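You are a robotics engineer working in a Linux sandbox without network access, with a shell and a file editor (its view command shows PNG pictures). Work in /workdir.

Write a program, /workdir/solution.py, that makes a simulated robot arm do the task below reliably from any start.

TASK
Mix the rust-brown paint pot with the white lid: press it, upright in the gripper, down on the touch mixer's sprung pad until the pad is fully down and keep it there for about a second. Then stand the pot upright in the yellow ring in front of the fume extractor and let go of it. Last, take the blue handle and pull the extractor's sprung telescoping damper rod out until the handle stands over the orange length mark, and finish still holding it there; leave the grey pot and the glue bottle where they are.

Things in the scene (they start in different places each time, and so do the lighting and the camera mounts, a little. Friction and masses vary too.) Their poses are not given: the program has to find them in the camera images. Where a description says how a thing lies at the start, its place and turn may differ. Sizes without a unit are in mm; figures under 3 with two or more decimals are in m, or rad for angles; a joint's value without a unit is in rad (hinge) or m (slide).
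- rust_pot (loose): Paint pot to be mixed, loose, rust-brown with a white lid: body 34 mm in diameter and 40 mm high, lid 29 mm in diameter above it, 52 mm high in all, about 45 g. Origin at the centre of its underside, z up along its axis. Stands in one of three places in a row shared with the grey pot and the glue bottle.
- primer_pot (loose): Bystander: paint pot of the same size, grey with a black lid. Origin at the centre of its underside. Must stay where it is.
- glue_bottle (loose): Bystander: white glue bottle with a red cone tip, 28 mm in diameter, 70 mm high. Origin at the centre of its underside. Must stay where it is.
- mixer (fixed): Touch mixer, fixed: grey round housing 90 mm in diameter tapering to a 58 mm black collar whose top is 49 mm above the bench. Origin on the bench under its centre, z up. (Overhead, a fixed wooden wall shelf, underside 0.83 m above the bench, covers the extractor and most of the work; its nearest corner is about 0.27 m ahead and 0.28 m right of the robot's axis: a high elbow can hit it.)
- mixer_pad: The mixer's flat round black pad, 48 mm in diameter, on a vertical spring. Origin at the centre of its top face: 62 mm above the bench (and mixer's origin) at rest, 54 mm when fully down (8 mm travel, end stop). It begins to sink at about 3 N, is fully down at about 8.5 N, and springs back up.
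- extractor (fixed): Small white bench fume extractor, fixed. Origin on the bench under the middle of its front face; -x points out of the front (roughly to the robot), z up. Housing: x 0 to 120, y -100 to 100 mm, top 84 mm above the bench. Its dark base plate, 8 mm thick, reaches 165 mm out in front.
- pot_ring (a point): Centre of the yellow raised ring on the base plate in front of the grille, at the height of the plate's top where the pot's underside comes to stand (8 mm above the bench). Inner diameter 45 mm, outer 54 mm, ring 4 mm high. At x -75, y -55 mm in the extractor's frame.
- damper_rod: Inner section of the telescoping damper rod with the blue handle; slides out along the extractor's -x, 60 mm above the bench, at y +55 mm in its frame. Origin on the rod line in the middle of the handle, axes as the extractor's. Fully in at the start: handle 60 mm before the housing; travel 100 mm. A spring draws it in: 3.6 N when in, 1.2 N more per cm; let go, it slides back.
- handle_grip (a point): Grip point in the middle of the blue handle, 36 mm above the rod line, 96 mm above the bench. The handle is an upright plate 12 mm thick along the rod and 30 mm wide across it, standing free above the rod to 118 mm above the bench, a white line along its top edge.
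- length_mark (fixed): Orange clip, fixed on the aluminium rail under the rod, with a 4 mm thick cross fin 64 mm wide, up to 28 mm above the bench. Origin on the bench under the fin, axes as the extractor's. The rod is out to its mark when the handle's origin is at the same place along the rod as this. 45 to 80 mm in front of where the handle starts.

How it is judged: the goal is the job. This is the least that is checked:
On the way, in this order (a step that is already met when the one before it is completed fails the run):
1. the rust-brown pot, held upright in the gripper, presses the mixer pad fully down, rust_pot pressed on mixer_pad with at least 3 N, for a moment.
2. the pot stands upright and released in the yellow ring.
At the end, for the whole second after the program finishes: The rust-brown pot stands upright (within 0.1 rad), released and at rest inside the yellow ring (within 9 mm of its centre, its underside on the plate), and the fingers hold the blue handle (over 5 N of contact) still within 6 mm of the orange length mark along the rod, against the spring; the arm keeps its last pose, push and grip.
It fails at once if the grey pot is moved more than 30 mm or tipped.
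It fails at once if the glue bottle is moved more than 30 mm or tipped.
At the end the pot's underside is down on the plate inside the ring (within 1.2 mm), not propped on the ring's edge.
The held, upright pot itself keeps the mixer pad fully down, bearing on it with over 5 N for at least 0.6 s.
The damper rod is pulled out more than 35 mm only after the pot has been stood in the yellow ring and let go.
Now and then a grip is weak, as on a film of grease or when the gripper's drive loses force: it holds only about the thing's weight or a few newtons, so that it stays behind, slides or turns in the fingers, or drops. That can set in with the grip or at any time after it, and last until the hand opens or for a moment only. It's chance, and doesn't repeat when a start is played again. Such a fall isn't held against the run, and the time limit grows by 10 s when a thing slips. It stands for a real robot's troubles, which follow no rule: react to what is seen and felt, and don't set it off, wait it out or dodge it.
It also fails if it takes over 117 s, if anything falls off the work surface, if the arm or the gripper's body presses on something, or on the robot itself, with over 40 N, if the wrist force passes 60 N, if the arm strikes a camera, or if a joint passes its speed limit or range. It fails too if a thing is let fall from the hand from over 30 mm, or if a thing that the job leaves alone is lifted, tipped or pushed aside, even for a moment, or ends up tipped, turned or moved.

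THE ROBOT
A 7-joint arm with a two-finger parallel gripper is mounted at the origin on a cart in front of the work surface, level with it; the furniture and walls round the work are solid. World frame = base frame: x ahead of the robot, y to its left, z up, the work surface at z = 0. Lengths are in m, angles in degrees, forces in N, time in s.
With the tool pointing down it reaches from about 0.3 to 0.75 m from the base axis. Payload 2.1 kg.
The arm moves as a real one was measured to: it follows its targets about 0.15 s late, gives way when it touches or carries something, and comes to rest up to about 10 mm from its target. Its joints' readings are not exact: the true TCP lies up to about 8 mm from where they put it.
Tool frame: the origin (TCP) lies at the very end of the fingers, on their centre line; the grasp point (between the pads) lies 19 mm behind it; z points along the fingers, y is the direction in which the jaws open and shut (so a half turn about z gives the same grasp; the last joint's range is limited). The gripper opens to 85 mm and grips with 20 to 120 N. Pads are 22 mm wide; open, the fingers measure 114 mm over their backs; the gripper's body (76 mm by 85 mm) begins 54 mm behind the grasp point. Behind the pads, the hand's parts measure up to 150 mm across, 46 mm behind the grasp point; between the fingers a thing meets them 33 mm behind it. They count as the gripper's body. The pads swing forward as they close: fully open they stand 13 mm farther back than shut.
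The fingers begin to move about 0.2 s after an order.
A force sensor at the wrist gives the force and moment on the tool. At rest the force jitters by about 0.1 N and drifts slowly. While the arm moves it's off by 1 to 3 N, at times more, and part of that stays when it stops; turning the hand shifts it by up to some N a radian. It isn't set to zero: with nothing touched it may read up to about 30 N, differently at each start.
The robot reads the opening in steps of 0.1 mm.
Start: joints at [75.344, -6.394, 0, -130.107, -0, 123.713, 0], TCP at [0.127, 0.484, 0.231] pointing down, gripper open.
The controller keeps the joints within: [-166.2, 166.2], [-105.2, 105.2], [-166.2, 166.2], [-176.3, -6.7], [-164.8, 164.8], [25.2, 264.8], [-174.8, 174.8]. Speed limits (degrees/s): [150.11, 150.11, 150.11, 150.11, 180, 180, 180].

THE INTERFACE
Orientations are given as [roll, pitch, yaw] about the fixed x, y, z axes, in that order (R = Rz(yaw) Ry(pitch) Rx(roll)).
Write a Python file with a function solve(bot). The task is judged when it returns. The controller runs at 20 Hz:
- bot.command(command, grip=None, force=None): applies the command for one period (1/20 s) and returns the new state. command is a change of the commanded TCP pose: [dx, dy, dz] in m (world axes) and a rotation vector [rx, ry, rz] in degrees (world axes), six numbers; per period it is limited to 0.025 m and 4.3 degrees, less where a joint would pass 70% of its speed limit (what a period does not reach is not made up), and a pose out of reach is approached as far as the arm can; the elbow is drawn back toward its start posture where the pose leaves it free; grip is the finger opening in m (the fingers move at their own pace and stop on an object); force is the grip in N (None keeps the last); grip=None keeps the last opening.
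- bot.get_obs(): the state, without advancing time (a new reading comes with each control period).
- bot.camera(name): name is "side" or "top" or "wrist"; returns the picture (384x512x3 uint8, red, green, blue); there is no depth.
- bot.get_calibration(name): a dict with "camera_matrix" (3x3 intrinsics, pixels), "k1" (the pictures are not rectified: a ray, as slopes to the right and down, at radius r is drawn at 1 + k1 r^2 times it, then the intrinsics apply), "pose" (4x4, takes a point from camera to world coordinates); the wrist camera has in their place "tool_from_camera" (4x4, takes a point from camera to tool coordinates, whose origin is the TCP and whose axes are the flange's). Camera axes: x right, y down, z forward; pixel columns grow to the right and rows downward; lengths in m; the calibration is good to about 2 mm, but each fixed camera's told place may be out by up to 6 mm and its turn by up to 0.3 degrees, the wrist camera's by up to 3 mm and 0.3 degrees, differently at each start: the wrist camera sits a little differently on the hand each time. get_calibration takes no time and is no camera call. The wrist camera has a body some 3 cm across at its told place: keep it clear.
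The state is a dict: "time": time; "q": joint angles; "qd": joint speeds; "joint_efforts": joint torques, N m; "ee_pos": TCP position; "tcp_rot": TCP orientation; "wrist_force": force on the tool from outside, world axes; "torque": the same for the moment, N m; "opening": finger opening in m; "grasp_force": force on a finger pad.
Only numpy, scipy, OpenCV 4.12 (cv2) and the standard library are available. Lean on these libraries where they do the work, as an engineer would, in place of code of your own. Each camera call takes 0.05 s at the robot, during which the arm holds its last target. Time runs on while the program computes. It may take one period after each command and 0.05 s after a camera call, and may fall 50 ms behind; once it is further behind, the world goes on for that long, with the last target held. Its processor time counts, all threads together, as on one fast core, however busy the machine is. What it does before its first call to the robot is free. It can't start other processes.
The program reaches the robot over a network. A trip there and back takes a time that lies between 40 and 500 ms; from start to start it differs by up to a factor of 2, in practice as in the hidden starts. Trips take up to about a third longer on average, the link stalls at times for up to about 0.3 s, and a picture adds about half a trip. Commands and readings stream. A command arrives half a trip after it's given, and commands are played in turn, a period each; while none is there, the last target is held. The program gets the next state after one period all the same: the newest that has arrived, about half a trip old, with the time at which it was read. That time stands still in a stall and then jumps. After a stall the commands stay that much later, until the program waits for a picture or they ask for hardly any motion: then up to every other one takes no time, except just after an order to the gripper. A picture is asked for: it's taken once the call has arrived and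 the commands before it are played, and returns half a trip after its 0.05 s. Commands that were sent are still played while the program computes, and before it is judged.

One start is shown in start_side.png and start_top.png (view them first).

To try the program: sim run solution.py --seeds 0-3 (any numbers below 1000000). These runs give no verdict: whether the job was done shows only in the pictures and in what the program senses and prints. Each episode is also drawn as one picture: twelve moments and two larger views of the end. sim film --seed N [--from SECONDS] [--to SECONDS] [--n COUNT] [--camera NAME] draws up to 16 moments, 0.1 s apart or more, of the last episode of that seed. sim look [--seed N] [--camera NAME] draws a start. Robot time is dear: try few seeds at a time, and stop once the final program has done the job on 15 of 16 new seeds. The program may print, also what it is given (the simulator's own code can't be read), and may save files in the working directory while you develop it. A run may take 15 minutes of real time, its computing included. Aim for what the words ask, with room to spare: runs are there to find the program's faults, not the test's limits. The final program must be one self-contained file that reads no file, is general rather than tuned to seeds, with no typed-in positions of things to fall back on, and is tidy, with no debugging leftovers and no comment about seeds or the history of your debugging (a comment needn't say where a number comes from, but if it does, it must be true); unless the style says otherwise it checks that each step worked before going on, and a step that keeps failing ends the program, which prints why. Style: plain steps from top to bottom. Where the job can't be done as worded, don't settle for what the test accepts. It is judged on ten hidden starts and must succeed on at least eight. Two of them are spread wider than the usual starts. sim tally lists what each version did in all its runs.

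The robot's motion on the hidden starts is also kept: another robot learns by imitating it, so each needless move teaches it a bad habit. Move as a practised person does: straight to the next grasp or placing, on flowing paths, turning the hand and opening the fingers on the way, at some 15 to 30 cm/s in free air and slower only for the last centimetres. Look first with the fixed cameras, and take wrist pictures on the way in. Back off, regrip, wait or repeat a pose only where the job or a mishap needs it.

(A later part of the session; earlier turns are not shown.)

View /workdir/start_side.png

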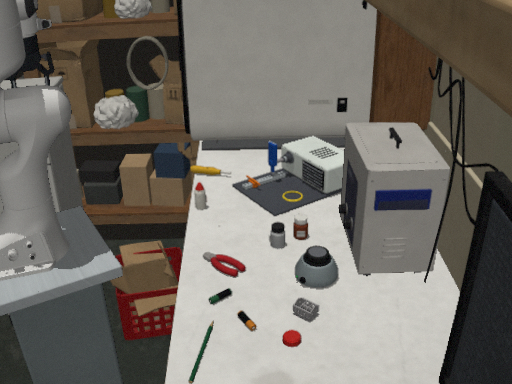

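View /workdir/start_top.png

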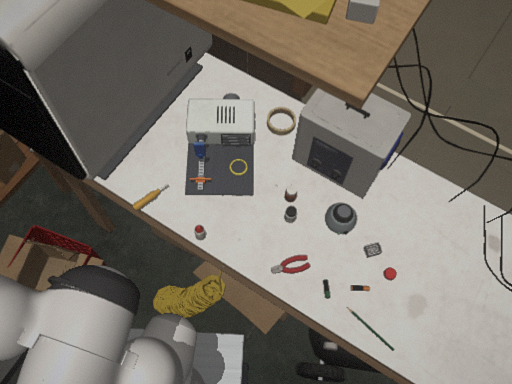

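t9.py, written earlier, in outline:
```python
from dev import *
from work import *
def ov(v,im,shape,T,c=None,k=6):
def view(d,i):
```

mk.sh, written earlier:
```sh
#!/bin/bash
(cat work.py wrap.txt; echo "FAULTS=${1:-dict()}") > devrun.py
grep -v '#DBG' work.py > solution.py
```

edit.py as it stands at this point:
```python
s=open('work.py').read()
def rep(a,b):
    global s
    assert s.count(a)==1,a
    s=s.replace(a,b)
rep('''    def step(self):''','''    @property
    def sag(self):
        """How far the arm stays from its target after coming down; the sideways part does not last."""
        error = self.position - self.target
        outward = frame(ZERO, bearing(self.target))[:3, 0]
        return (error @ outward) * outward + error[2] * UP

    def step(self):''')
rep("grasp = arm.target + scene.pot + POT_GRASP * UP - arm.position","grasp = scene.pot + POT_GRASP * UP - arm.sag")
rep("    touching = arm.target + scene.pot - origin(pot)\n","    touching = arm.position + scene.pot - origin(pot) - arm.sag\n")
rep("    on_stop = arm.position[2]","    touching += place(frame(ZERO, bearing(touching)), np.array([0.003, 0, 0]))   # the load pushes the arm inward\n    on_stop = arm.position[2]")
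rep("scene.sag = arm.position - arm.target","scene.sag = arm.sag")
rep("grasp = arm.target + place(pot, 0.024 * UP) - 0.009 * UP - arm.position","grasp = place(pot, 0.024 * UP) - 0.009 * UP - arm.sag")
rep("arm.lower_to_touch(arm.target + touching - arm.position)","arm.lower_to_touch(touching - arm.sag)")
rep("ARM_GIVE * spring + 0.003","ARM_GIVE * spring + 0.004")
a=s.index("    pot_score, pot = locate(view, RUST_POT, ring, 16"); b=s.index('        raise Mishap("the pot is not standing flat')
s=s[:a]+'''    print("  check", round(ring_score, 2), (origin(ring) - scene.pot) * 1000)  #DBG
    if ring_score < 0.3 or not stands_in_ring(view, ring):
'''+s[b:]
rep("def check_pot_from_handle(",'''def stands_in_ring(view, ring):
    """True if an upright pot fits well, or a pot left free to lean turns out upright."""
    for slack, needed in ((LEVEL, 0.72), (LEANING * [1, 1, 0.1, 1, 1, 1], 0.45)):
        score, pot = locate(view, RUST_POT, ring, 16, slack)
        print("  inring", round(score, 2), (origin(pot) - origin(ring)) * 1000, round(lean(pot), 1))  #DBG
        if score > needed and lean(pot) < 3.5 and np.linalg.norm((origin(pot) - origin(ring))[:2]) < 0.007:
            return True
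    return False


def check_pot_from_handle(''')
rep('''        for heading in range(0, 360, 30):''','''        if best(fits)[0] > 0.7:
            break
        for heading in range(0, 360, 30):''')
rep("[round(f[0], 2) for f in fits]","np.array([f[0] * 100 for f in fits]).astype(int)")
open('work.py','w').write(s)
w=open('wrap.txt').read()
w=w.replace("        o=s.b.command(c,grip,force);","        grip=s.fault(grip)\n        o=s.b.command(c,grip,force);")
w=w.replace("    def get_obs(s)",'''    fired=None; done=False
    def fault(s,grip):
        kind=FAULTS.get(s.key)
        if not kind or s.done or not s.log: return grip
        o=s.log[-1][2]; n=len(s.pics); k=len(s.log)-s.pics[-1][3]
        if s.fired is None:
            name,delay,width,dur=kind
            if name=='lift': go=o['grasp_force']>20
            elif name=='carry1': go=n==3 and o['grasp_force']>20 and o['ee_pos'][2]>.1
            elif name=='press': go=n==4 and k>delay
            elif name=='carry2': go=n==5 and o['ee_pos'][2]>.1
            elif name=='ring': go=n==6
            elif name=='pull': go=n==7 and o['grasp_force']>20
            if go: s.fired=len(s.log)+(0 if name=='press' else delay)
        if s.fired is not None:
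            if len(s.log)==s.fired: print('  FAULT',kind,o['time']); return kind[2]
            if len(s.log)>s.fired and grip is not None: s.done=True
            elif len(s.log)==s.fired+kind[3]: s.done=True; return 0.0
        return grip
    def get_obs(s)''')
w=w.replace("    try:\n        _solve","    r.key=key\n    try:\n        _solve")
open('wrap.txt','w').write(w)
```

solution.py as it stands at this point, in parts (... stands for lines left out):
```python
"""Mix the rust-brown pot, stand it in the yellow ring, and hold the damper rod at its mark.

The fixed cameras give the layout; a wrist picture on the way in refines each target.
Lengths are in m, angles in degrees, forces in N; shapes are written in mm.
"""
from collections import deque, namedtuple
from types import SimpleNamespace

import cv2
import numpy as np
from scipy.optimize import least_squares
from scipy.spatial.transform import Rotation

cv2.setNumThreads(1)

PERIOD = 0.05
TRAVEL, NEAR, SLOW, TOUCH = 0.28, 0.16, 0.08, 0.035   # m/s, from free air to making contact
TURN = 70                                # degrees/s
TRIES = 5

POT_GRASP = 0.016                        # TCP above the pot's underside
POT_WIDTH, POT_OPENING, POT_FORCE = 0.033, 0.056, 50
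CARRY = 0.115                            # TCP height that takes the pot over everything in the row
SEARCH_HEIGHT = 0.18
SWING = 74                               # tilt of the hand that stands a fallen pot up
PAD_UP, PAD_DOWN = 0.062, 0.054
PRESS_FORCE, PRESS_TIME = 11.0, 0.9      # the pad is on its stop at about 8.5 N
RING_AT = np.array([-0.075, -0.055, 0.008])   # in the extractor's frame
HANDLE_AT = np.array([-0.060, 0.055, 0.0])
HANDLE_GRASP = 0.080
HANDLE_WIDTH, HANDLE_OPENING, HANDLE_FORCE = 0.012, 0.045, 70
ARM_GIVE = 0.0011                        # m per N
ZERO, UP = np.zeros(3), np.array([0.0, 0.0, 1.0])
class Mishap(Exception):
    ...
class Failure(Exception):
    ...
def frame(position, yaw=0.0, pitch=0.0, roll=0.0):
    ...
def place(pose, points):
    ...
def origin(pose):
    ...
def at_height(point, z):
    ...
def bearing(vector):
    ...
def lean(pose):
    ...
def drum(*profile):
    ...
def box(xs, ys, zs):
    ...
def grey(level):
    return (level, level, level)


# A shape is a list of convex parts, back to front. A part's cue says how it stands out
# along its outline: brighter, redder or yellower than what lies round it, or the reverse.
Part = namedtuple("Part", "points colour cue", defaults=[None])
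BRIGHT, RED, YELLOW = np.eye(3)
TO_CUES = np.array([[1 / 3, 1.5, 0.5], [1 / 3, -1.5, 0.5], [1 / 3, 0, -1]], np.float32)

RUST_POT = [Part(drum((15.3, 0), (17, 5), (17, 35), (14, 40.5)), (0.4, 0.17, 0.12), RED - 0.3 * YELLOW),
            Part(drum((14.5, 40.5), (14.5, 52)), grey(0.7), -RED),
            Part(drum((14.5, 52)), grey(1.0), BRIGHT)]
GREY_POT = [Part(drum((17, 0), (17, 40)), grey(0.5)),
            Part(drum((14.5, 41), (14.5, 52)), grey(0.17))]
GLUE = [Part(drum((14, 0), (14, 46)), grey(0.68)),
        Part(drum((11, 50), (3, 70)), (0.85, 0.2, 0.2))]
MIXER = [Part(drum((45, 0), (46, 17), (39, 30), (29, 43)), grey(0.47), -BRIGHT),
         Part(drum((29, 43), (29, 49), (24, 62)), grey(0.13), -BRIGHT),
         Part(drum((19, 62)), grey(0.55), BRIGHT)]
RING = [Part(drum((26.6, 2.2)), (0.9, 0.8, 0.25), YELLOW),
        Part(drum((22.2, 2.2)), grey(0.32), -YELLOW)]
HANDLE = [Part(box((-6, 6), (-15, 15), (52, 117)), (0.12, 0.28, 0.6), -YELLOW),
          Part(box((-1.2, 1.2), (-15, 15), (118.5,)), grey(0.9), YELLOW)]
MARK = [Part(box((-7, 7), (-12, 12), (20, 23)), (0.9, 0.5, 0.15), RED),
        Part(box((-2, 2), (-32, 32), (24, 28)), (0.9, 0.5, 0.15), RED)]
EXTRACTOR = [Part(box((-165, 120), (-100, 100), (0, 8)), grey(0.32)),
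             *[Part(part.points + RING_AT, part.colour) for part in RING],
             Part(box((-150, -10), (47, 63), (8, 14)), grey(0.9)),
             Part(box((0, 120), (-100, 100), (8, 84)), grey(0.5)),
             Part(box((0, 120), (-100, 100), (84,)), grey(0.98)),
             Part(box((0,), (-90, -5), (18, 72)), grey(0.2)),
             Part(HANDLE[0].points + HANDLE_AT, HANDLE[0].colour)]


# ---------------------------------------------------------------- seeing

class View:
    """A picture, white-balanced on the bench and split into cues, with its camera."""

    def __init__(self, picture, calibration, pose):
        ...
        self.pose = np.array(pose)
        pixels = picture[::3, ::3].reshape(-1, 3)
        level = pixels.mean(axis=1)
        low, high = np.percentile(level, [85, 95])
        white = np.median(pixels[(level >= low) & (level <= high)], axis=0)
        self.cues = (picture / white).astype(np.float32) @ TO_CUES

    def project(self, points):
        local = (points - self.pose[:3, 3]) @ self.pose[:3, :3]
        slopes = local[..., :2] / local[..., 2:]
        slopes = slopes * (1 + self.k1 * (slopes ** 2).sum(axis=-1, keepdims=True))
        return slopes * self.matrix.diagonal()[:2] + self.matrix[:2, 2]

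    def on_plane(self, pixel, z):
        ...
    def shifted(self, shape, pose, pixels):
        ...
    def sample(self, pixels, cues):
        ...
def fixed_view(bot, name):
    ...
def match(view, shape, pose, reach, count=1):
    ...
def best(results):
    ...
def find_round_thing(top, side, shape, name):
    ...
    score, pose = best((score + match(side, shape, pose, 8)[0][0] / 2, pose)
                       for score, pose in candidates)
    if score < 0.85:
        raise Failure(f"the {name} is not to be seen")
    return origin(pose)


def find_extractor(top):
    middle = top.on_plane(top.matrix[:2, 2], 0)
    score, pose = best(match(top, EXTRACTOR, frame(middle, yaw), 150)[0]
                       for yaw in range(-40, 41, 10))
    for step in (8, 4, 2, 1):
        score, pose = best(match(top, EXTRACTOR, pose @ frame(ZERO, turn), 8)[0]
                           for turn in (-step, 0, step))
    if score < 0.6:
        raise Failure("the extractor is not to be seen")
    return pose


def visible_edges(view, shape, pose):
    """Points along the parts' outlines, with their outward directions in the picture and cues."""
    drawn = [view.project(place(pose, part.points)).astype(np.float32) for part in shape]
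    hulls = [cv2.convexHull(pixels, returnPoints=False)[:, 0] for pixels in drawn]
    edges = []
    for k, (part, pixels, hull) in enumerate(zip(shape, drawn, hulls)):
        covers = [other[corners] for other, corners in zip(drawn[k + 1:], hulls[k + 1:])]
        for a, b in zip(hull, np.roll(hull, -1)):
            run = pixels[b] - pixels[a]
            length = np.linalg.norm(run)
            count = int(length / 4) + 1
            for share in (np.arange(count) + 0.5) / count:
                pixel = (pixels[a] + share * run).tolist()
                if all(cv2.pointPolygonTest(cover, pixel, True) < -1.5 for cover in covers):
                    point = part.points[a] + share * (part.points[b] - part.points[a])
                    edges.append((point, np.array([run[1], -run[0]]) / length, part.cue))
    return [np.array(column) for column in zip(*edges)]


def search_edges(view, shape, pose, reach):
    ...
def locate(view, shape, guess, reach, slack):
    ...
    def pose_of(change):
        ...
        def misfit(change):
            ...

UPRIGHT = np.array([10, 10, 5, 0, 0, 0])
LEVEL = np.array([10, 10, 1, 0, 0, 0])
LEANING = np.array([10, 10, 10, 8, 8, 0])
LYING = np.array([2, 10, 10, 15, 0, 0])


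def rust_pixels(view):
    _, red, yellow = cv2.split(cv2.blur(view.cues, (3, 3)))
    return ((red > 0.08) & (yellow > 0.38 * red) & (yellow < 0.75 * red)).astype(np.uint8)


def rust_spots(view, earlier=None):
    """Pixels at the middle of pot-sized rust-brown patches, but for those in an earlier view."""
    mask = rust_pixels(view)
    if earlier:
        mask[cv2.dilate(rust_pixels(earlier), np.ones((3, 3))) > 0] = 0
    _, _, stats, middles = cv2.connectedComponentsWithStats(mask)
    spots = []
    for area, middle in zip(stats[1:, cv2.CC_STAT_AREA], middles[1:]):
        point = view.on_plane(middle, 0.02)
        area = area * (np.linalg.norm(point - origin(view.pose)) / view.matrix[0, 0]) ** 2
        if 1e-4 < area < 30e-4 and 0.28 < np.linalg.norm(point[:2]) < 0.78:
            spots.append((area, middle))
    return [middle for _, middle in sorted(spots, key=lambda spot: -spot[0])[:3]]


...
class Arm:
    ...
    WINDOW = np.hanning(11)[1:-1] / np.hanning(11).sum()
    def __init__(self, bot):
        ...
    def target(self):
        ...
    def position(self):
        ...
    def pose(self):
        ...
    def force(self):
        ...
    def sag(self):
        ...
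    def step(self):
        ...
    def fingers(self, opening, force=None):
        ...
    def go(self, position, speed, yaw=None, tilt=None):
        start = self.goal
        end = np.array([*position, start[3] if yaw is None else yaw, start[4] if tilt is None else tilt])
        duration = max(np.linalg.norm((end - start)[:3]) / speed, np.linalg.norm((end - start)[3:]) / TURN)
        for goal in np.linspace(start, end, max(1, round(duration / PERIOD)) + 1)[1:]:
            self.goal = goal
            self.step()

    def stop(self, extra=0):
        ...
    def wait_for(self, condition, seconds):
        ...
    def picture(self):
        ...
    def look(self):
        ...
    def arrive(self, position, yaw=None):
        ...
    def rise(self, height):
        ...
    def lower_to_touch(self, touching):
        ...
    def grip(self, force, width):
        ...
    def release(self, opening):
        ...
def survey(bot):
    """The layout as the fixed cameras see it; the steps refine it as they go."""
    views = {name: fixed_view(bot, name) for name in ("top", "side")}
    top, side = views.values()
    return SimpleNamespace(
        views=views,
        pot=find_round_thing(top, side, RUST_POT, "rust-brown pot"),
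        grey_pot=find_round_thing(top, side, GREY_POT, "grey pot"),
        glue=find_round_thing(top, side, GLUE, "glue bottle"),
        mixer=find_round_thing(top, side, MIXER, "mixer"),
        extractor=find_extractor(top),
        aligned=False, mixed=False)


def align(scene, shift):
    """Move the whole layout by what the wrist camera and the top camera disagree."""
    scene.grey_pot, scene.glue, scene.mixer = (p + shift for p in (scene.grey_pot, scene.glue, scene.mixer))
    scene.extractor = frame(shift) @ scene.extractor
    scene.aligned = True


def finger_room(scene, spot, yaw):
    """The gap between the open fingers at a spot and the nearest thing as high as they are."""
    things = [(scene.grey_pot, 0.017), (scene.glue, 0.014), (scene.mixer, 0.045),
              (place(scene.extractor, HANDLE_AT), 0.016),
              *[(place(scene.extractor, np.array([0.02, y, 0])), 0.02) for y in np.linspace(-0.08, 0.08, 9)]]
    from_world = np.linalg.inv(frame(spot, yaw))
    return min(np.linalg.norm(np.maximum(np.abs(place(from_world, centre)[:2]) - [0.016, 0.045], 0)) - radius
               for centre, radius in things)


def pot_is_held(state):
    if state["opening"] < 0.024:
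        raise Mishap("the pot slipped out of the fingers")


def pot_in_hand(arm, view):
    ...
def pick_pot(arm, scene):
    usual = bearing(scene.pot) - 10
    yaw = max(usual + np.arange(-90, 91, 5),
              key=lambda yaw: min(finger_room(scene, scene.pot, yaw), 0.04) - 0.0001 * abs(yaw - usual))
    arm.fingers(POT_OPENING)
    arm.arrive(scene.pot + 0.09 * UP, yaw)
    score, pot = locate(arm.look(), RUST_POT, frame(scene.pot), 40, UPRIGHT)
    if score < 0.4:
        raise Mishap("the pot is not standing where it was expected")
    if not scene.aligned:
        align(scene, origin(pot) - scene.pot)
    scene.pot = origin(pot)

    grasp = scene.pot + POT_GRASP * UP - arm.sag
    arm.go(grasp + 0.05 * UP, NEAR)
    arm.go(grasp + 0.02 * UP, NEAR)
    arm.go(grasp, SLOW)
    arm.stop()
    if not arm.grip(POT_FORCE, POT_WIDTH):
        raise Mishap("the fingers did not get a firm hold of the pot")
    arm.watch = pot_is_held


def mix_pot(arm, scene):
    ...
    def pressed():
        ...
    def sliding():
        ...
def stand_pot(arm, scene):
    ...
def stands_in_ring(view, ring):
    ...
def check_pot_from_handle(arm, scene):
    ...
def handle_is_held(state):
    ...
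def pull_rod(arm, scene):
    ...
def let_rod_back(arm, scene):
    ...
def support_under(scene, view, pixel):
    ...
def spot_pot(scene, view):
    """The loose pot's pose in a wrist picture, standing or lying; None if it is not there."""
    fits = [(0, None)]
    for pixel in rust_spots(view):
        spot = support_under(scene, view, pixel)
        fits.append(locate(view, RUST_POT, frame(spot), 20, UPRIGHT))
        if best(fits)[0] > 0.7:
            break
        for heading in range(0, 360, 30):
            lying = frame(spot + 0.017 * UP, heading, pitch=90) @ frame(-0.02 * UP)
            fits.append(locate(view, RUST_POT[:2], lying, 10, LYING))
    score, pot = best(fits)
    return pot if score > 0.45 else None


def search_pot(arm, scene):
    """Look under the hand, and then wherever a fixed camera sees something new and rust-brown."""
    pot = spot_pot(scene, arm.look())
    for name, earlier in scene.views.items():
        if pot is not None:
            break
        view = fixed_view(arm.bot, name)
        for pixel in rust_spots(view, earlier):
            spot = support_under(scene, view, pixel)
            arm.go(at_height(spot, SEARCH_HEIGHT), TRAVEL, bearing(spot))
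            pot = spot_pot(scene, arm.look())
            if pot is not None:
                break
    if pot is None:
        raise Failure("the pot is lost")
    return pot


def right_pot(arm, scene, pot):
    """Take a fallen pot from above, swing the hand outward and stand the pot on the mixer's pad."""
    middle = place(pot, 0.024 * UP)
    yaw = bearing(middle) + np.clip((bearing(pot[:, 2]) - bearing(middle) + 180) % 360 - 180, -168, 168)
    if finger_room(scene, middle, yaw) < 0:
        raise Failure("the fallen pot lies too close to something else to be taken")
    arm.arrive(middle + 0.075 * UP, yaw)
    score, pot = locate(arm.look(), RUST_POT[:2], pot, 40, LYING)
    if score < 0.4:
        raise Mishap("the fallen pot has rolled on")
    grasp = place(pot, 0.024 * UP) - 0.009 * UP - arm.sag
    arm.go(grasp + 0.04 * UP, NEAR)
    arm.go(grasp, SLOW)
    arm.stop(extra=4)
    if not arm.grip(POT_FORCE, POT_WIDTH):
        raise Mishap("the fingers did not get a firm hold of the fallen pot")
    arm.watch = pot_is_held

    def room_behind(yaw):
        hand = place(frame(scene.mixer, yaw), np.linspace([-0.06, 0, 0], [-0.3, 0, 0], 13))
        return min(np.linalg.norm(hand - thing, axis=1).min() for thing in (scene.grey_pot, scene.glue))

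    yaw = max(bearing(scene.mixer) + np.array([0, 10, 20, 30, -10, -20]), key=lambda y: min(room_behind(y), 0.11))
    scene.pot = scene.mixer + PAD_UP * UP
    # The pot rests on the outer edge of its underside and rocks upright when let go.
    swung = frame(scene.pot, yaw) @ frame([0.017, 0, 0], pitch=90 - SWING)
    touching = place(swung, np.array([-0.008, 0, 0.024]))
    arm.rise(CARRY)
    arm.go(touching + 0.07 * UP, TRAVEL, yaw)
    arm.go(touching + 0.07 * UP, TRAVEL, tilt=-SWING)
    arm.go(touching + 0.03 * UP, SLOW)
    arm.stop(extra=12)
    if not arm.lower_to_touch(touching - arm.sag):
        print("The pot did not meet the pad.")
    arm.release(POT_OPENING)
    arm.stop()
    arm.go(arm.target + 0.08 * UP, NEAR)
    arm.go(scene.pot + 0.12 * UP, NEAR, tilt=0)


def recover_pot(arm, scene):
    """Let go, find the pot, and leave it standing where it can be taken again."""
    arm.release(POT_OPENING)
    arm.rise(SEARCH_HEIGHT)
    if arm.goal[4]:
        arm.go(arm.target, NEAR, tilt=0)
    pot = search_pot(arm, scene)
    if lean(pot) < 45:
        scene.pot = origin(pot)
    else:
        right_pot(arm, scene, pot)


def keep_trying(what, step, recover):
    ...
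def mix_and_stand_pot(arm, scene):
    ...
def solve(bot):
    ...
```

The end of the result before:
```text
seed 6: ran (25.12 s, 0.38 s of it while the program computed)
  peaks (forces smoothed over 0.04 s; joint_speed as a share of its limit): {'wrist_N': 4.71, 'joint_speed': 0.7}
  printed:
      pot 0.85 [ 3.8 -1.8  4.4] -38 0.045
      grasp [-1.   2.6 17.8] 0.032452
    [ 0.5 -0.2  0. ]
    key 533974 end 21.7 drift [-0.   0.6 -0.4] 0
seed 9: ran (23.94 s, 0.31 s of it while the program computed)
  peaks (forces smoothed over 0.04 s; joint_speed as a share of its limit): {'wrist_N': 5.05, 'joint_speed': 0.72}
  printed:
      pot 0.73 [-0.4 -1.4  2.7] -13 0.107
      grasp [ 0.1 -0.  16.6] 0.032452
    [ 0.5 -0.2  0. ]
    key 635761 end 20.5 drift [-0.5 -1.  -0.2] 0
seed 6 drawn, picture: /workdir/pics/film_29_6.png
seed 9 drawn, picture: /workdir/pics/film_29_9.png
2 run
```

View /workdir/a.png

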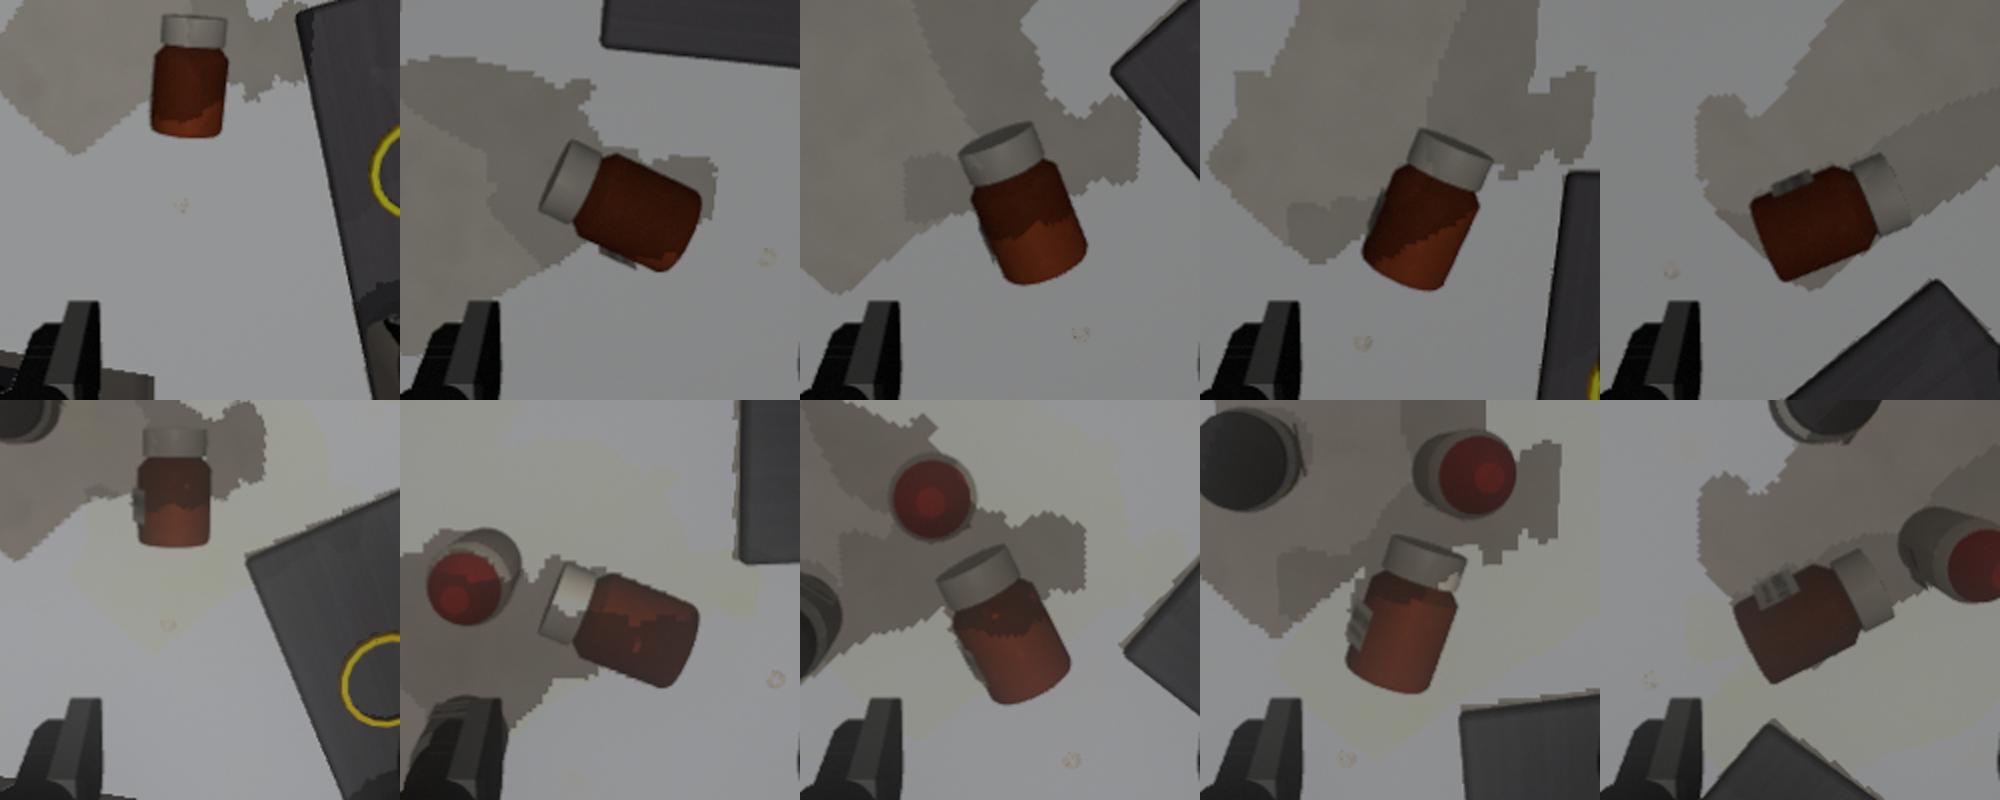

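```bash
cd /workdir; cat > t10.py <<'E'
from t9 import *
np.set_printoptions(precision=2,suppress=True,linewidth=200)
FALLEN=[Part(drum((14.5,41),(14.5,52)),grey(.7),-BRIGHT),Part(drum((15.8,0),(17,2),(17,35),(13.5,40.5)),0,RED-.3*YELLOW)]
ims=[]
def rusty(v,T):
    m=np.zeros(v.cues.shape[:2],np.uint8); cv2.fillConvexPoly(m,cv2.convexHull(v.project(place(T,RUST_POT[0].points)).astype(np.int32)),1)
    return rust_pixels(v)[m>0].mean()
for k in('533974','635761'):
    d=pickle.load(open(f'data/r_{k}.pkl','rb'))
    for i in range(3,8):
        v,im,H=view(d,i); pts=[v.on_plane(p,.022) for p in rust_spots(v)]; p=min(pts,key=lambda p:np.linalg.norm(p-[.54,-.22,0]))
        F=[locate(v,FALLEN,frame(at_height(p,.02),h,pitch=90)@frame(-.02*UP),10,LYING) for h in range(0,360,30)]
        s,T=best(F); s,T=locate(v,FALLEN,T,4,LYING)
        s2,T2=locate(v,FALLEN,T@frame(.04*UP,roll=180),6,LYING)
        su,Tu=locate(v,RUST_POT,frame(at_height(p,.003)),20,UPRIGHT)
        print(k,len(pts),np.array([f[0] for f in F]),round(s,2),round(s2,2),'up',round(su,2),origin(T)*1000,round(bearing(T[:,2])),round(rusty(v,T),2))
        ims.append(ov(v,im,FALLEN,T))
sheet(ims,5,'a.png')
import glob
for f in sorted(glob.glob('data/r_*')):
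    d=pickle.load(open(f,'rb')); v,im,H=view(d,2); s,T=locate(v,RUST_POT,frame(at_height(origin(H),.003)),40,UPRIGHT); print(f,round(s,2),round(rusty(v,T),2),len(rust_spots(v)))
BOX=[Part(box((0,150),(-120,120),(0,240)),grey(.42)),Part(box((0,150),(-120,120),(240,)),grey(.75)),Part(box((0,),(-50,70),(30,180)),grey(.2))]
ims=[]
for i in range(12):
    d=load(i); top=View(d['top'],d['top_cal'],d['top_cal']['pose'])
    middle = top.on_plane(top.matrix[:2, 2], 0)
    score, pose = best(match(top, BOX, frame(middle, yaw), 150)[0] for yaw in range(-40, 41, 10))
    for step in (8, 4, 2, 1):
        score, pose = best(match(top, BOX, pose @ frame(ZERO, turn), 8)[0] for turn in (-step, 0, step))
    print(round(score,2),origin(pose)*1000,bearing(pose[:,0]))
    im=cv2.resize(d['top'],None,fx=3,fy=3,interpolation=cv2.INTER_CUBIC)
    for P in BOX: cv2.polylines(im,[cv2.convexHull((top.project(place(pose,P.points))*3+1).astype(np.int32))],True,(255,0,255))
    ims.append(im[180:680,780:1280])
sheet(ims[:4],4,'b.png')
E
python3 t10.py
```

View /workdir/b.png

```text
533974 2 [0.47 0.16 0.32 0.22 0.23 0.74 0.72 0.19 0.35 0.15 0.42 0.44] 0.74 0.44 up 0.21 [ 545.6  -221.13   19.4 ] 158 0.9
533974 3 [0.55 0.2  0.27 0.16 0.17 0.76 0.32 0.15 0.22 0.24 0.22 0.52] 0.76 0.52 up 0.12 [ 547.33 -223.25   22.9 ] 156 0.89
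533974 2 [0.46 0.21 0.3  0.14 0.16 0.77 0.73 0.19 0.32 0.2  0.2  0.45] 0.77 0.43 up 0.2 [ 547.82 -221.2    23.04] 158 0.86
533974 2 [0.45 0.18 0.24 0.14 0.22 0.72 0.53 0.21 0.22 0.2  0.22 0.48] 0.71 0.46 up 0.14 [ 547.65 -219.76   22.59] 158 0.88
533974 2 [0.55 0.14 0.23 0.18 0.29 0.66 0.68 0.26 0.22 0.26 0.17 0.52] 0.67 0.52 up 0.18 [ 547.84 -218.07   17.91] 158 0.95
635761 3 [0.51 0.21 0.31 0.2  0.17 0.59 0.59 0.19 0.31 0.11 0.18 0.47] 0.59 0.48 up 0.19 [ 540.83 -219.68   18.98] 161 0.85
635761 3 [0.5  0.16 0.28 0.13 0.18 0.74 0.22 0.23 0.21 0.23 0.2  0.49] 0.74 0.47 up 0.14 [ 543.73 -220.82   23.28] 160 0.86
635761 3 [0.37 0.2  0.23 0.22 0.16 0.68 0.67 0.12 0.27 0.23 0.19 0.39] 0.67 0.39 up 0.13 [ 543.75 -219.28   22.24] 162 0.83
635761 3 [0.44 0.18 0.24 0.24 0.2  0.69 0.32 0.22 0.23 0.24 0.15 0.39] 0.68 0.39 up 0.14 [ 543.03 -218.71   22.33] 162 0.82
635761 2 [0.47 0.14 0.21 0.24 0.19 0.65 0.69 0.18 0.24 0.21 0.27 0.47] 0.63 0.45 up 0.09 [ 543.27 -217.7    17.91] 161 0.86
data/r_355966.pkl 0.61 0.37 3
data/r_362645.pkl 0.6 0.36 1
data/r_364667.pkl 0.67 0.37 3
data/r_375629.pkl 0.62 0.36 2
data/r_377867.pkl 0.79 0.27 1
data/r_485657.pkl 0.71 0.39 3
data/r_515148.pkl 0.71 0.33 3
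data/r_533974.pkl 0.84 0.39 1
data/r_602595.pkl 0.86 0.41 1
data/r_611775.pkl 0.79 0.37 2
data/r_623058.pkl 0.77 0.94 3
data/r_635761.pkl 0.74 0.27 3
0.52 [ 940.44 -216.2     0.  ] -30.999999999999993
0.58 [565.63 -82.1    0.  ] -1.0
0.6 [593.65 -91.6    0.  ] 0.0
0.56 [ 610.81 -383.75    0.  ] -31.999999999999993
0.56 [ 599.41 -380.2     0.  ] -29.999999999999996
0.55 [ 604.22 -383.22    0.  ] -26.999999999999996
0.52 [512.6  -81.46  -0.  ] -0.9999999999999977
0.48 [ 938.97 -210.46    0.  ] -30.000000000000004
0.55 [ 936.81 -215.16    0.  ] -28.999999999999996
0.52 [ 944.48 -207.37    0.  ] -29.000000000000004
0.57 [ 607.48 -379.35    0.  ] -30.999999999999993
0.57 [ 927.32 -208.68    0.  ] -29.999999999999996
```

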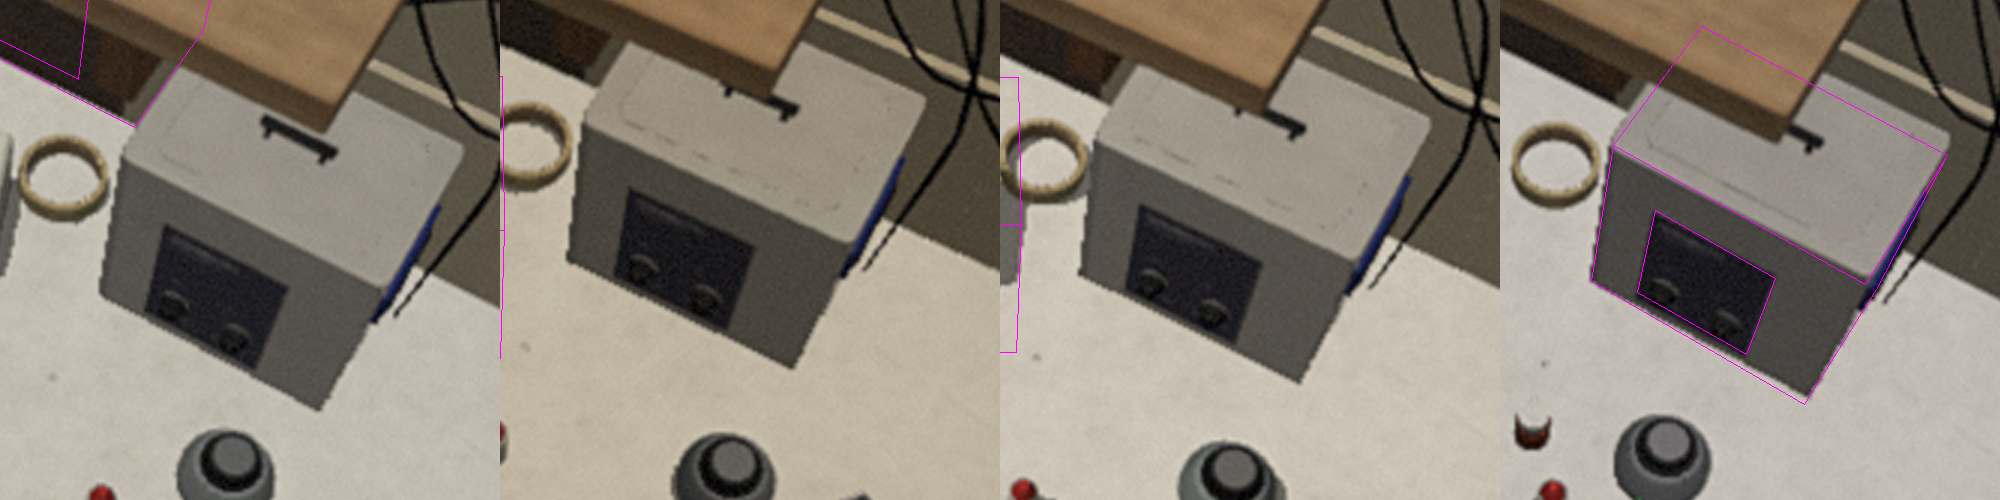

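```bash
cd /workdir; sed -i 's/    _, red, yellow = cv2.split/    bright, red, yellow = cv2.split/; s/return ((red > 0.08) \& /return ((red > 0.06) \& (red > 0.3 * bright) \& /' work.py
sed -i 's/^BOX=.*/BOX=[Part(box((0,),(-120,120),(5,230)),grey(.42)),Part(box((0,),(-45,75),(20,170)),(.2,.2,.27))]/' t10.py; python3 t10.py | cut -c1-12,70-200 | head -10;  python3 t10.py | tail -24
```

```text
533974 2 [0.] 0.74 0.44 up 0.21 [ 545.6  -221.12   19.39] 158 0.88
533974 2 [0.] 0.76 0.52 up 0.11 [ 547.33 -223.25   22.9 ] 156 0.88
533974 1 [0.] 0.77 0.43 up 0.2 [ 547.82 -221.2    23.04] 158 0.85
533974 2 [0.] 0.71 0.46 up 0.12 [ 547.75 -219.72   22.31] 158 0.88
533974 1 [0.] 0.67 0.52 up 0.18 [ 547.84 -218.07   17.9 ] 158 0.95
635761 3 [0.] 0.59 0.48 up 0.19 [ 540.82 -219.68   19.  ] 161 0.83
635761 3 [0.] 0.74 0.47 up 0.14 [ 543.72 -220.82   23.28] 160 0.82
635761 3 [0.] 0.67 0.39 up 0.09 [ 543.75 -219.29   22.24] 162 0.82
635761 3 [0.] 0.68 0.39 up 0.11 [ 543.03 -218.71   22.33] 162 0.81
635761 2 [0.] 0.6 0.45 up 0.09 [ 543.25 -217.72   18.01] 162 0.83
data/r_355966.pkl 0.61 0.36 2
data/r_362645.pkl 0.6 0.36 1
data/r_364667.pkl 0.67 0.38 3
data/r_375629.pkl 0.62 0.34 1
data/r_377867.pkl 0.79 0.2 1
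data/r_485657.pkl 0.71 0.37 3
data/r_515148.pkl 0.71 0.31 3
data/r_533974.pkl 0.84 0.38 1
data/r_602595.pkl 0.86 0.39 1
data/r_611775.pkl 0.79 0.37 2
data/r_623058.pkl 0.77 0.39 2
data/r_635761.pkl 0.74 0.23 3
0.9 [ 618.39 -383.08   -0.  ] -29.999999999999996
0.92 [ 607.78 -373.72    0.  ] -28.999999999999996
0.9 [ 619.98 -383.35   -0.  ] -28.999999999999996
0.91 [ 613.31 -385.91   -0.  ] -29.000000000000004
0.92 [ 604.97 -382.68   -0.  ] -28.999999999999996
0.92 [ 609.94 -382.77    0.  ] -28.999999999999996
0.88 [ 617.66 -382.99   -0.  ] -29.000000000000004
0.93 [ 617.97 -380.11   -0.  ] -29.999999999999996
0.91 [ 611.57 -386.65    0.  ] -28.999999999999996
0.9 [ 620.51 -382.81   -0.  ] -29.000000000000004
0.92 [ 613.18 -378.82   -0.  ] -30.999999999999993
0.89 [ 605.23 -382.76    0.  ] -28.0
```

```bash
cd /workdir; cat > edit.py <<'E'
s=open('work.py').read()
def rep(a,b):
    global s
    assert s.count(a)==1,a
    s=s.replace(a,b)
def cut(a,b,new):
    global s
    i=s.index(a); j=s.index(b,i); s=s[:i]+new+s[j:]
rep("GREY_POT = [",'''FALLEN_POT = [Part(drum((14.5, 41), (14.5, 52)), grey(0.7), -BRIGHT),
              Part(drum((15.8, 0), (17, 2), (17, 35), (13.5, 40.5)), *RUST_POT[0][1:])]
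GREY_POT = [''')
rep('''HANDLE[0].colour)]
''','''HANDLE[0].colour)]
TALL_BOX = [Part(box((0,), (-120, 120), (5, 230)), grey(0.42)),     # its front, behind the mixer
            Part(box((0,), (-45, 75), (20, 170)), (0.2, 0.2, 0.27))]

# The hand seen from above, x along its yaw: the body, the camera and the wrist's bracket.
HAND_OUTLINE = np.vstack([box((-38, 38), (-45, 45), (0,)), box((-20, 20), (-72, 72), (0,)),
                          box((-90,), (-42, 0), (0,)), [(0.09, -0.055, 0), (0.055, -0.09, 0)]])
''')
cut("def find_extractor","def visible_edges",'''def find_turned_thing(top, shape, name):
    middle = top.on_plane(top.matrix[:2, 2], 0)
    score, pose = best(match(top, shape, frame(middle, yaw), 150)[0] for yaw in range(-40, 41, 10))
    for step in (8, 4, 2, 1):
        score, pose = best(match(top, shape, pose @ frame(ZERO, turn), 8)[0] for turn in (-step, 0, step))
    if score < 0.6:
        raise Failure(f"the {name} is not to be seen")
    return pose


''')
rep("extractor=find_extractor(top),",'''extractor=find_turned_thing(top, EXTRACTOR, "extractor"),
        tall_box=find_turned_thing(top, TALL_BOX, "tall grey box"),''')
rep("    scene.extractor = frame(shift) @ scene.extractor\n","    scene.extractor, scene.tall_box = frame(shift) @ scene.extractor, frame(shift) @ scene.tall_box\n")
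rep("def rust_spots(",'''def locate_pot(view, shape, guess, reach, slack):
    """As locate, but a fit that has no rust-brown inside it scores nothing."""
    score, pot = locate(view, shape, guess, reach, slack)
    inside = np.zeros(view.cues.shape[:2], np.uint8)
    cv2.fillConvexPoly(inside, cv2.convexHull(view.project(place(pot, RUST_POT[0].points)).astype(np.int32)), 1)
    return score * (cv2.mean(view.rust, inside)[0] > 0.06), pot


def rust_spots(''')
cut("def rust_pixels","def locate_pot","")
rep('''    def project(self''','''    @cached_property
    def rust(self):
        """Mask of the pixels whose hue is the pot's: between the red and the orange things."""
        bright, red, yellow = cv2.split(cv2.blur(self.cues, (3, 3)))
        coloured = red > np.maximum(0.06, 0.25 * bright)
        return (coloured & (yellow > 0.36 * red) & (yellow < 0.78 * red)).astype(np.uint8)

    def project(self''')
rep("from types","from functools import cached_property\nfrom types")
rep("mask = rust_pixels(view)","mask = view.rust.copy()")
rep("rust_pixels(earlier)","earlier.rust")
s=s.replace("locate(view, RUST_POT, ","locate_pot(view, RUST_POT, ").replace("locate(arm.look(), RUST_POT, ","locate_pot(arm.look(), RUST_POT, ")
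cut("def finger_room","def pot_is_held",'''def room_for_hand(scene, spot, yaw):
    """The least gap between the open hand at a spot and the things round it."""
    housing = [place(scene.extractor, np.array([0.02, y, 0])) for y in np.linspace(-0.08, 0.08, 9)]
    things = [(scene.grey_pot, 0.017), (scene.glue, 0.014), (place(scene.extractor, HANDLE_AT), 0.016),
              *[(point, 0.02) for point in housing]]
    if spot[2] < scene.mixer[2] + PAD_DOWN:
        things.append((scene.mixer, 0.045))
    hand = frame(spot, yaw)
    fingers = min(outside(place(np.linalg.inv(hand), centre), (0.016, 0.045)) - radius for centre, radius in things)
    from_box = place(np.linalg.inv(scene.tall_box @ frame([0.065, 0, 0])) @ hand, HAND_OUTLINE)
    return min(fingers, outside(from_box, (0.075, 0.12)).min())


def choose_yaw(scene, spot, yaws, usual):
    """The yaw that leaves the hand room enough, as near the usual one as may be."""
    yaw = max(yaws, key=lambda yaw: min(room_for_hand(scene, spot, yaw), 0.035) - 0.0001 * abs(yaw - usual))
    if room_for_hand(scene, spot, yaw) <= 0:
        raise Failure("the pot is too close to something else for the hand to take it")
    return yaw


''')
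rep("def drum(",'''def outside(points, half_sides):
    """Level distance of points from a rectangle about the origin."""
    return np.linalg.norm(np.maximum(np.abs(points[..., :2]) - half_sides, 0), axis=-1)


def drum(''')
cut("    yaw = max(usual + np.arange(-90, 91, 5),","    arm.fingers(POT_OPENING)","    yaw = choose_yaw(scene, scene.pot, usual + np.arange(-90, 91, 5), usual)\n")
rep("round(finger_room(scene, scene.pot, yaw), 3)","round(room_for_hand(scene, scene.pot, yaw), 3)")
rep("locate(view, RUST_POT[:2], lying, 10, LYING)","locate_pot(view, FALLEN_POT, lying, 10, LYING)")
rep("    return pot if score > 0.45 else None","    return pot if score > 0.5 else None")
rep("            arm.go(at_height(spot, SEARCH_HEIGHT), TRAVEL, bearing(spot))","            arm.rise(OVER_BOX)\n            arm.go(at_height(spot, OVER_BOX), TRAVEL, bearing(spot))")
rep("SEARCH_HEIGHT = 0.18\n","SEARCH_HEIGHT, OVER_BOX = 0.18, 0.27\n")
rep("CARRY = 0.115 ","CARRY = 0.120 ")
rep("= 0.28, 0.16","= 0.27, 0.16")
rep("np.linalg.norm((end - start)[3:]) / TURN)","*np.abs(end - start)[3:] / TURN_RATES)")
rep("TURN = 70                                # degrees/s","TURN_RATES = (70, 40)                    # degrees/s of yaw and of tilt")
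cut("def right_pot","def recover_pot",'''def take_fallen_pot(arm, scene, pot):
    """Grip a fallen pot from above; True if its lid then points along the hand's yaw."""
    middle = place(pot, POT_MIDDLE * UP)
    heading = bearing(pot[:, 2])
    yaws = [heading + turn for turn in range(-360, 361, 180) if abs(heading + turn - bearing(middle)) < 165]
    yaw = choose_yaw(scene, middle, yaws, bearing(middle))
    arm.go(at_height(middle, arm.target[2]), NEAR, yaw)
    arm.arrive(middle + 0.075 * UP)
    seen = spot_pot(scene, arm.look())
    if seen is None or seen[:3, 2] @ pot[:3, 2] < 0.97 or np.linalg.norm(origin(seen) - origin(pot)) > 0.015:
        raise Mishap("the fallen pot has rolled on")
    grasp = place(seen, POT_MIDDLE * UP) - FALLEN_GRASP * UP - arm.sag
    arm.go(grasp + 0.04 * UP, NEAR)
    arm.go(grasp, SLOW)
    arm.stop(extra=4)
    if not arm.grip(POT_FORCE, POT_WIDTH):
        raise Mishap("the fingers did not get a firm hold of the fallen pot")
    arm.watch = pot_is_held
    return np.cos(np.radians(yaw - heading)) > 0


def right_pot(arm, scene, lid_ahead):
    """Swing the hand out sideways and set the pot on the pad's far side, to rock upright when let go."""
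    pointing = bearing(scene.mixer) + 65
    yaw, tilt = (pointing, -SWING) if lid_ahead else (pointing - 180, SWING)
    scene.pot = scene.mixer + PAD_UP * UP
    on_edge = frame(scene.pot, pointing) @ frame([0.015, 0, 0], pitch=90 - SWING)
    touching = place(on_edge, np.array([FALLEN_GRASP - 0.017, 0, POT_MIDDLE]))
    arm.rise(SEARCH_HEIGHT)
    arm.go(at_height(touching, SEARCH_HEIGHT), NEAR, yaw)
    arm.go(touching + 0.06 * UP, NEAR, tilt=tilt)
    arm.go(touching + 0.03 * UP, SLOW)
    arm.stop(extra=12)
    if not arm.lower_to_touch(touching - arm.sag):
        raise Mishap("the fallen pot did not meet the pad")
    print("  swung", (arm.position - touching) * 1000, arm.state["q"])  #DBG
    arm.release(POT_OPENING)
    arm.stop(extra=6)
    arm.rise(scene.pot[2] + 0.09)
    arm.go(scene.pot + 0.13 * UP, NEAR, tilt=0)


''')
rep("        right_pot(arm, scene, pot)\n","        right_pot(arm, scene, take_fallen_pot(arm, scene, pot))\n")
rep("POT_WIDTH, POT_OPENING","POT_MIDDLE, FALLEN_GRASP = 0.024, 0.009  # a fallen pot is taken this far along and below its axis\nPOT_WIDTH, POT_OPENING")
open('work.py','w').write(s)
E
python3 edit.py; ./mk.sh "{355966:('carry2',2,.045,8),635761:('lift',22,.045,8),364667:('ring',1,.045,8),533974:('pull',12,.06,400)}"; sim run devrun.py --seeds 4,6,7,9
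```

```text
seed 4: ran (63.15 s, 2.51 s of it while the program computed)
  peaks (forces smoothed over 0.04 s; joint_speed as a share of its limit): {'wrist_N': 23.8, 'joint_speed': 0.4}
  printed:
      pot 0.63 [ 9.9 -4.8  0.9] -34 0.022
      grasp [ 0.6  0.9 15.8] 0.032984
      held 0.73 [-1.9  0.7 14.9] 1.4
      mixer 0.56 [ 3.4 -1.1 -0.4]
      held 0.74 [-2.   0.6 14.9] 1.1
      press 2.232712284641031 [-0.9 -0.9 56.3] 22.925744264537542
      FAULT ('carry2', 2, 0.045, 8) 14.9167
    Mishap: the pot slipped out of the fingers.
      spot [ 0 17 21 37 38 25 33 33 34 44 55 22 32 36] (array([652.7, -79.4,  24.4]), 90)
      spot [ 0 20 27 71 37 25 30 22 27 48 20 18 28 29  0] (array([ 620.4, -100.4,   24. ]), 90)
    Mishap: the fallen pot has rolled on.
      spot [ 0 20 26 67 24 23 25 26 38 50 23 21 33 24  0 17 15 21 18 14 23 20 14 20
     25 20 16] (array([ 620.1, -101.8,   23.8]), 90)
      spot [ 0 20 29 70 69 21 21 25 23 47 48 17 29 31 22] (array([ 620.2, -100.3,   24. ]), 90)
      swung [ 5.2 -0.8 -2.6] [ -78.5   31.8   16.5 -127.    78.6  112.  -155.1]
      pot 0.73 [ 1.6 -7.2  1. ] -47 0.041
      grasp [ 1.4  2.1 16.9] 0.032585
      ring 0.54 [4.2 4.5 2.6]
      held 0.85 [-0.6  1.2 15. ] 1.2
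      stand [-0.9 -1.4  0.8]
      check 0.75 [ 0.4 -1.6 -0.1]
      inring 0.93 [ 1.6 -1.   1.1] 0.0
      handle 0.64 0.62 [-2.4  2.2 -0.5] [-58.2  -1.6  -0.1]
      hgrasp [-0.9 -0.6  0.4]
      gap 0.36 0.25 -0.1 0.7
    Done: the pot is mixed and in the ring, and the handle is held over the mark.
    key 355966 end 59.7 drift [ 0. -0.  0.] 69
seed 6: ran (33.7 s, 1.07 s of it while the program computed)
  peaks (forces smoothed over 0.04 s; joint_speed as a share of its limit): {'wrist_N': 22.55, 'joint_speed': 0.33}
  printed:
      pot 0.83 [ 3.9 -1.9  3.9] -38 0.037
      grasp [-0.5  2.3 18. ] 0.032452
      held 0.73 [ 0.4 -0.1 13.7] 0.8
      mixer 0.63 [-1.3 -2.1  1.7]
      held 0.73 [ 0.2 -0.  13.5] 0.8
      press 1.8976337299584922 [ 0.   2.7 56. ] 21.363757072488472
      ring 0.62 [ 0.3 -0.1  4.5]
      held 0.85 [ 0.2  0.1 13. ] 0.7
      stand [-1.1  0.2  0.6]
      check 0.76 [-0.9 -2.1  0.1]
      inring 0.92 [1.1 0.5 1. ] 0.0
      handle 0.62 0.68 [-0.5  2.5 -0.3] [-44.4  -1.8  -0.1]
      hgrasp [ 0.2  0.3 -0.6]
      FAULT ('pull', 12, 0.06, 400) 24.375
    Mishap: the grip on the handle gave way.
      hgrasp [ 0.4 -2.2 -0.4]
      gap 0.36 0.27 1.7 0.7
    Done: the pot is mixed and in the ring, and the handle is held over the mark.
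    key 533974 end 30.3 drift [ 0.   0.1 -0. ] 72
seed 7: ran (29.89 s, 0.99 s of it while the program computed)
  peaks (forces smoothed over 0.04 s; joint_speed as a share of its limit): {'wrist_N': 22.07, 'joint_speed': 0.33}
  printed:
      pot 0.68 [ 4.3 -6.2  1.5] -27 0.066
      grasp [ 0.7  0.4 16.8] 0.032452
      held 0.68 [-3.1  1.3 13. ] 1.2
      mixer 0.62 [-2.4 -2.2  3.1]
      held 0.69 [-3.4  1.5 12.5] 0.4
      press 1.8575697637679411 [-1.3  1.8 56.4] 21.329504036109658
      ring 0.6 [-3.2  1.   5.5]
      held 0.8 [-3.2  1.5 12.6] 0.5
      FAULT ('ring', 1, 0.045, 8) 17.65
      stand [-2.9  0.5 15.2]
      check 0.85 [ 0.6 -0.7 -0.3]
      inring 0.88 [5.  1.  1.1] 0.0
      handle 0.66 0.59 [-0.3  2.1 -0.5] [-68.6  -1.2  -0.1]
      hgrasp [-1.7 -1.1 -0.1]
      gap 0.44 0.3 0.7 0.4
    Done: the pot is mixed and in the ring, and the handle is held over the mark.
    key 364667 end 26.3 drift [-0. -0. -0.] 68
seed 9: ran (71.06 s, 4.68 s of it while the program computed)
  peaks (forces smoothed over 0.04 s; joint_speed as a share of its limit): {'wrist_N': 12.52, 'joint_speed': 0.39}
  printed:
      pot 0.68 [-0.6 -1.3  2.5] -13 0.107
      grasp [ 0.3 -0.1 16.7] 0.032452
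      FAULT ('lift', 22, 0.045, 8) 8.2417
    Mishap: the pot slipped out of the fingers.
      spot [ 0 10 13 15 25  9  4 10 14  4 16  7 11 15  0  0  0  0  0  0  0  0  0  0
      0  0  0] (array([ 508.1, -192.5,   19.5]), 90)
      spot [ 0 17 19 21 13 19 13 22 26 14 22 26 15  0] (array([321.4, 412.1,  19.3]), 90)
      spot [ 0 21 20  0  0  0  0 17 33  0  0  0  0 20 21 25 18 28 22 21  0 25 10 25
     28 24 25] (array([368.2, 452.2,  19.7]), 90)
      spot [ 0 25 39 31 30 24 24 26 47 36 15 29 27 32 39 34 34 33 41 42 24 36 28 30
     32 32 31 19 18 21 32 20 22 34 14 24 27 24 25 32] (array([ 553.5, -168.3,   19.2]), 90)
      spot [ 0 16 63 16 27 27 21 59 51 50 22 28 22 37 16 28 24 32 25 25 30 29 28 33
     32 20 29 17 22 20 25 29 28 24 29 23 23 22 20 17] (array([ 499.3, -166.8,   18.8]), 90)
      spot [ 0 20 72 40 21 28 18 18 44 22 22 22 25 25 10] (array([ 500.2, -162.1,   18.1]), 90)
      swung [ 2.2  1.7 -2.6] [ -82.2   43.    24.2 -109.3   72.9  118.  -144.7]
      pot 0.74 [ 2.5 -2.2  2.2] -50 0.037
      grasp [-1.1 -1.1 17.3] 0.032452
      held 0.85 [-1.5 -0.6 14. ] 0.6
      mixer 0.61 [-0.2 -5.4  2.5]
      held 0.81 [-3.8 -0.5  6.5] 0.9
      press -4.942827089161176 [-0.8  2.1 56.6] 12.147276038761781
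      ring 0.64 [-2.4 -2.4  4.9]
      held 0.85 [-3.6 -0.6  6.7] 0.3
      stand [-1.8 -0.5  0.6]
      check 0.75 [-1.7 -3.7  0.1]
      inring 0.83 [0.4 0.2 0.7] 0.0
      handle 0.59 0.55 [-0.7  2.3 -0.7] [-54.8  -1.5  -0.1]
      hgrasp [ 1.2 -1.3 -1.9]
      gap 0.32 0.31 -0.3 0.1
    Done: the pot is mixed and in the ring, and the handle is held over the mark.
    key 635761 end 67.7 drift [ 0. -0.  0.] 69
seed 4 drawn, picture: /workdir/pics/film_33_4.png
seed 6 drawn, picture: /workdir/pics/film_33_6.png
seed 7 drawn, picture: /workdir/pics/film_33_7.png
seed 9 drawn, picture: /workdir/pics/film_33_9.png
4 run
```

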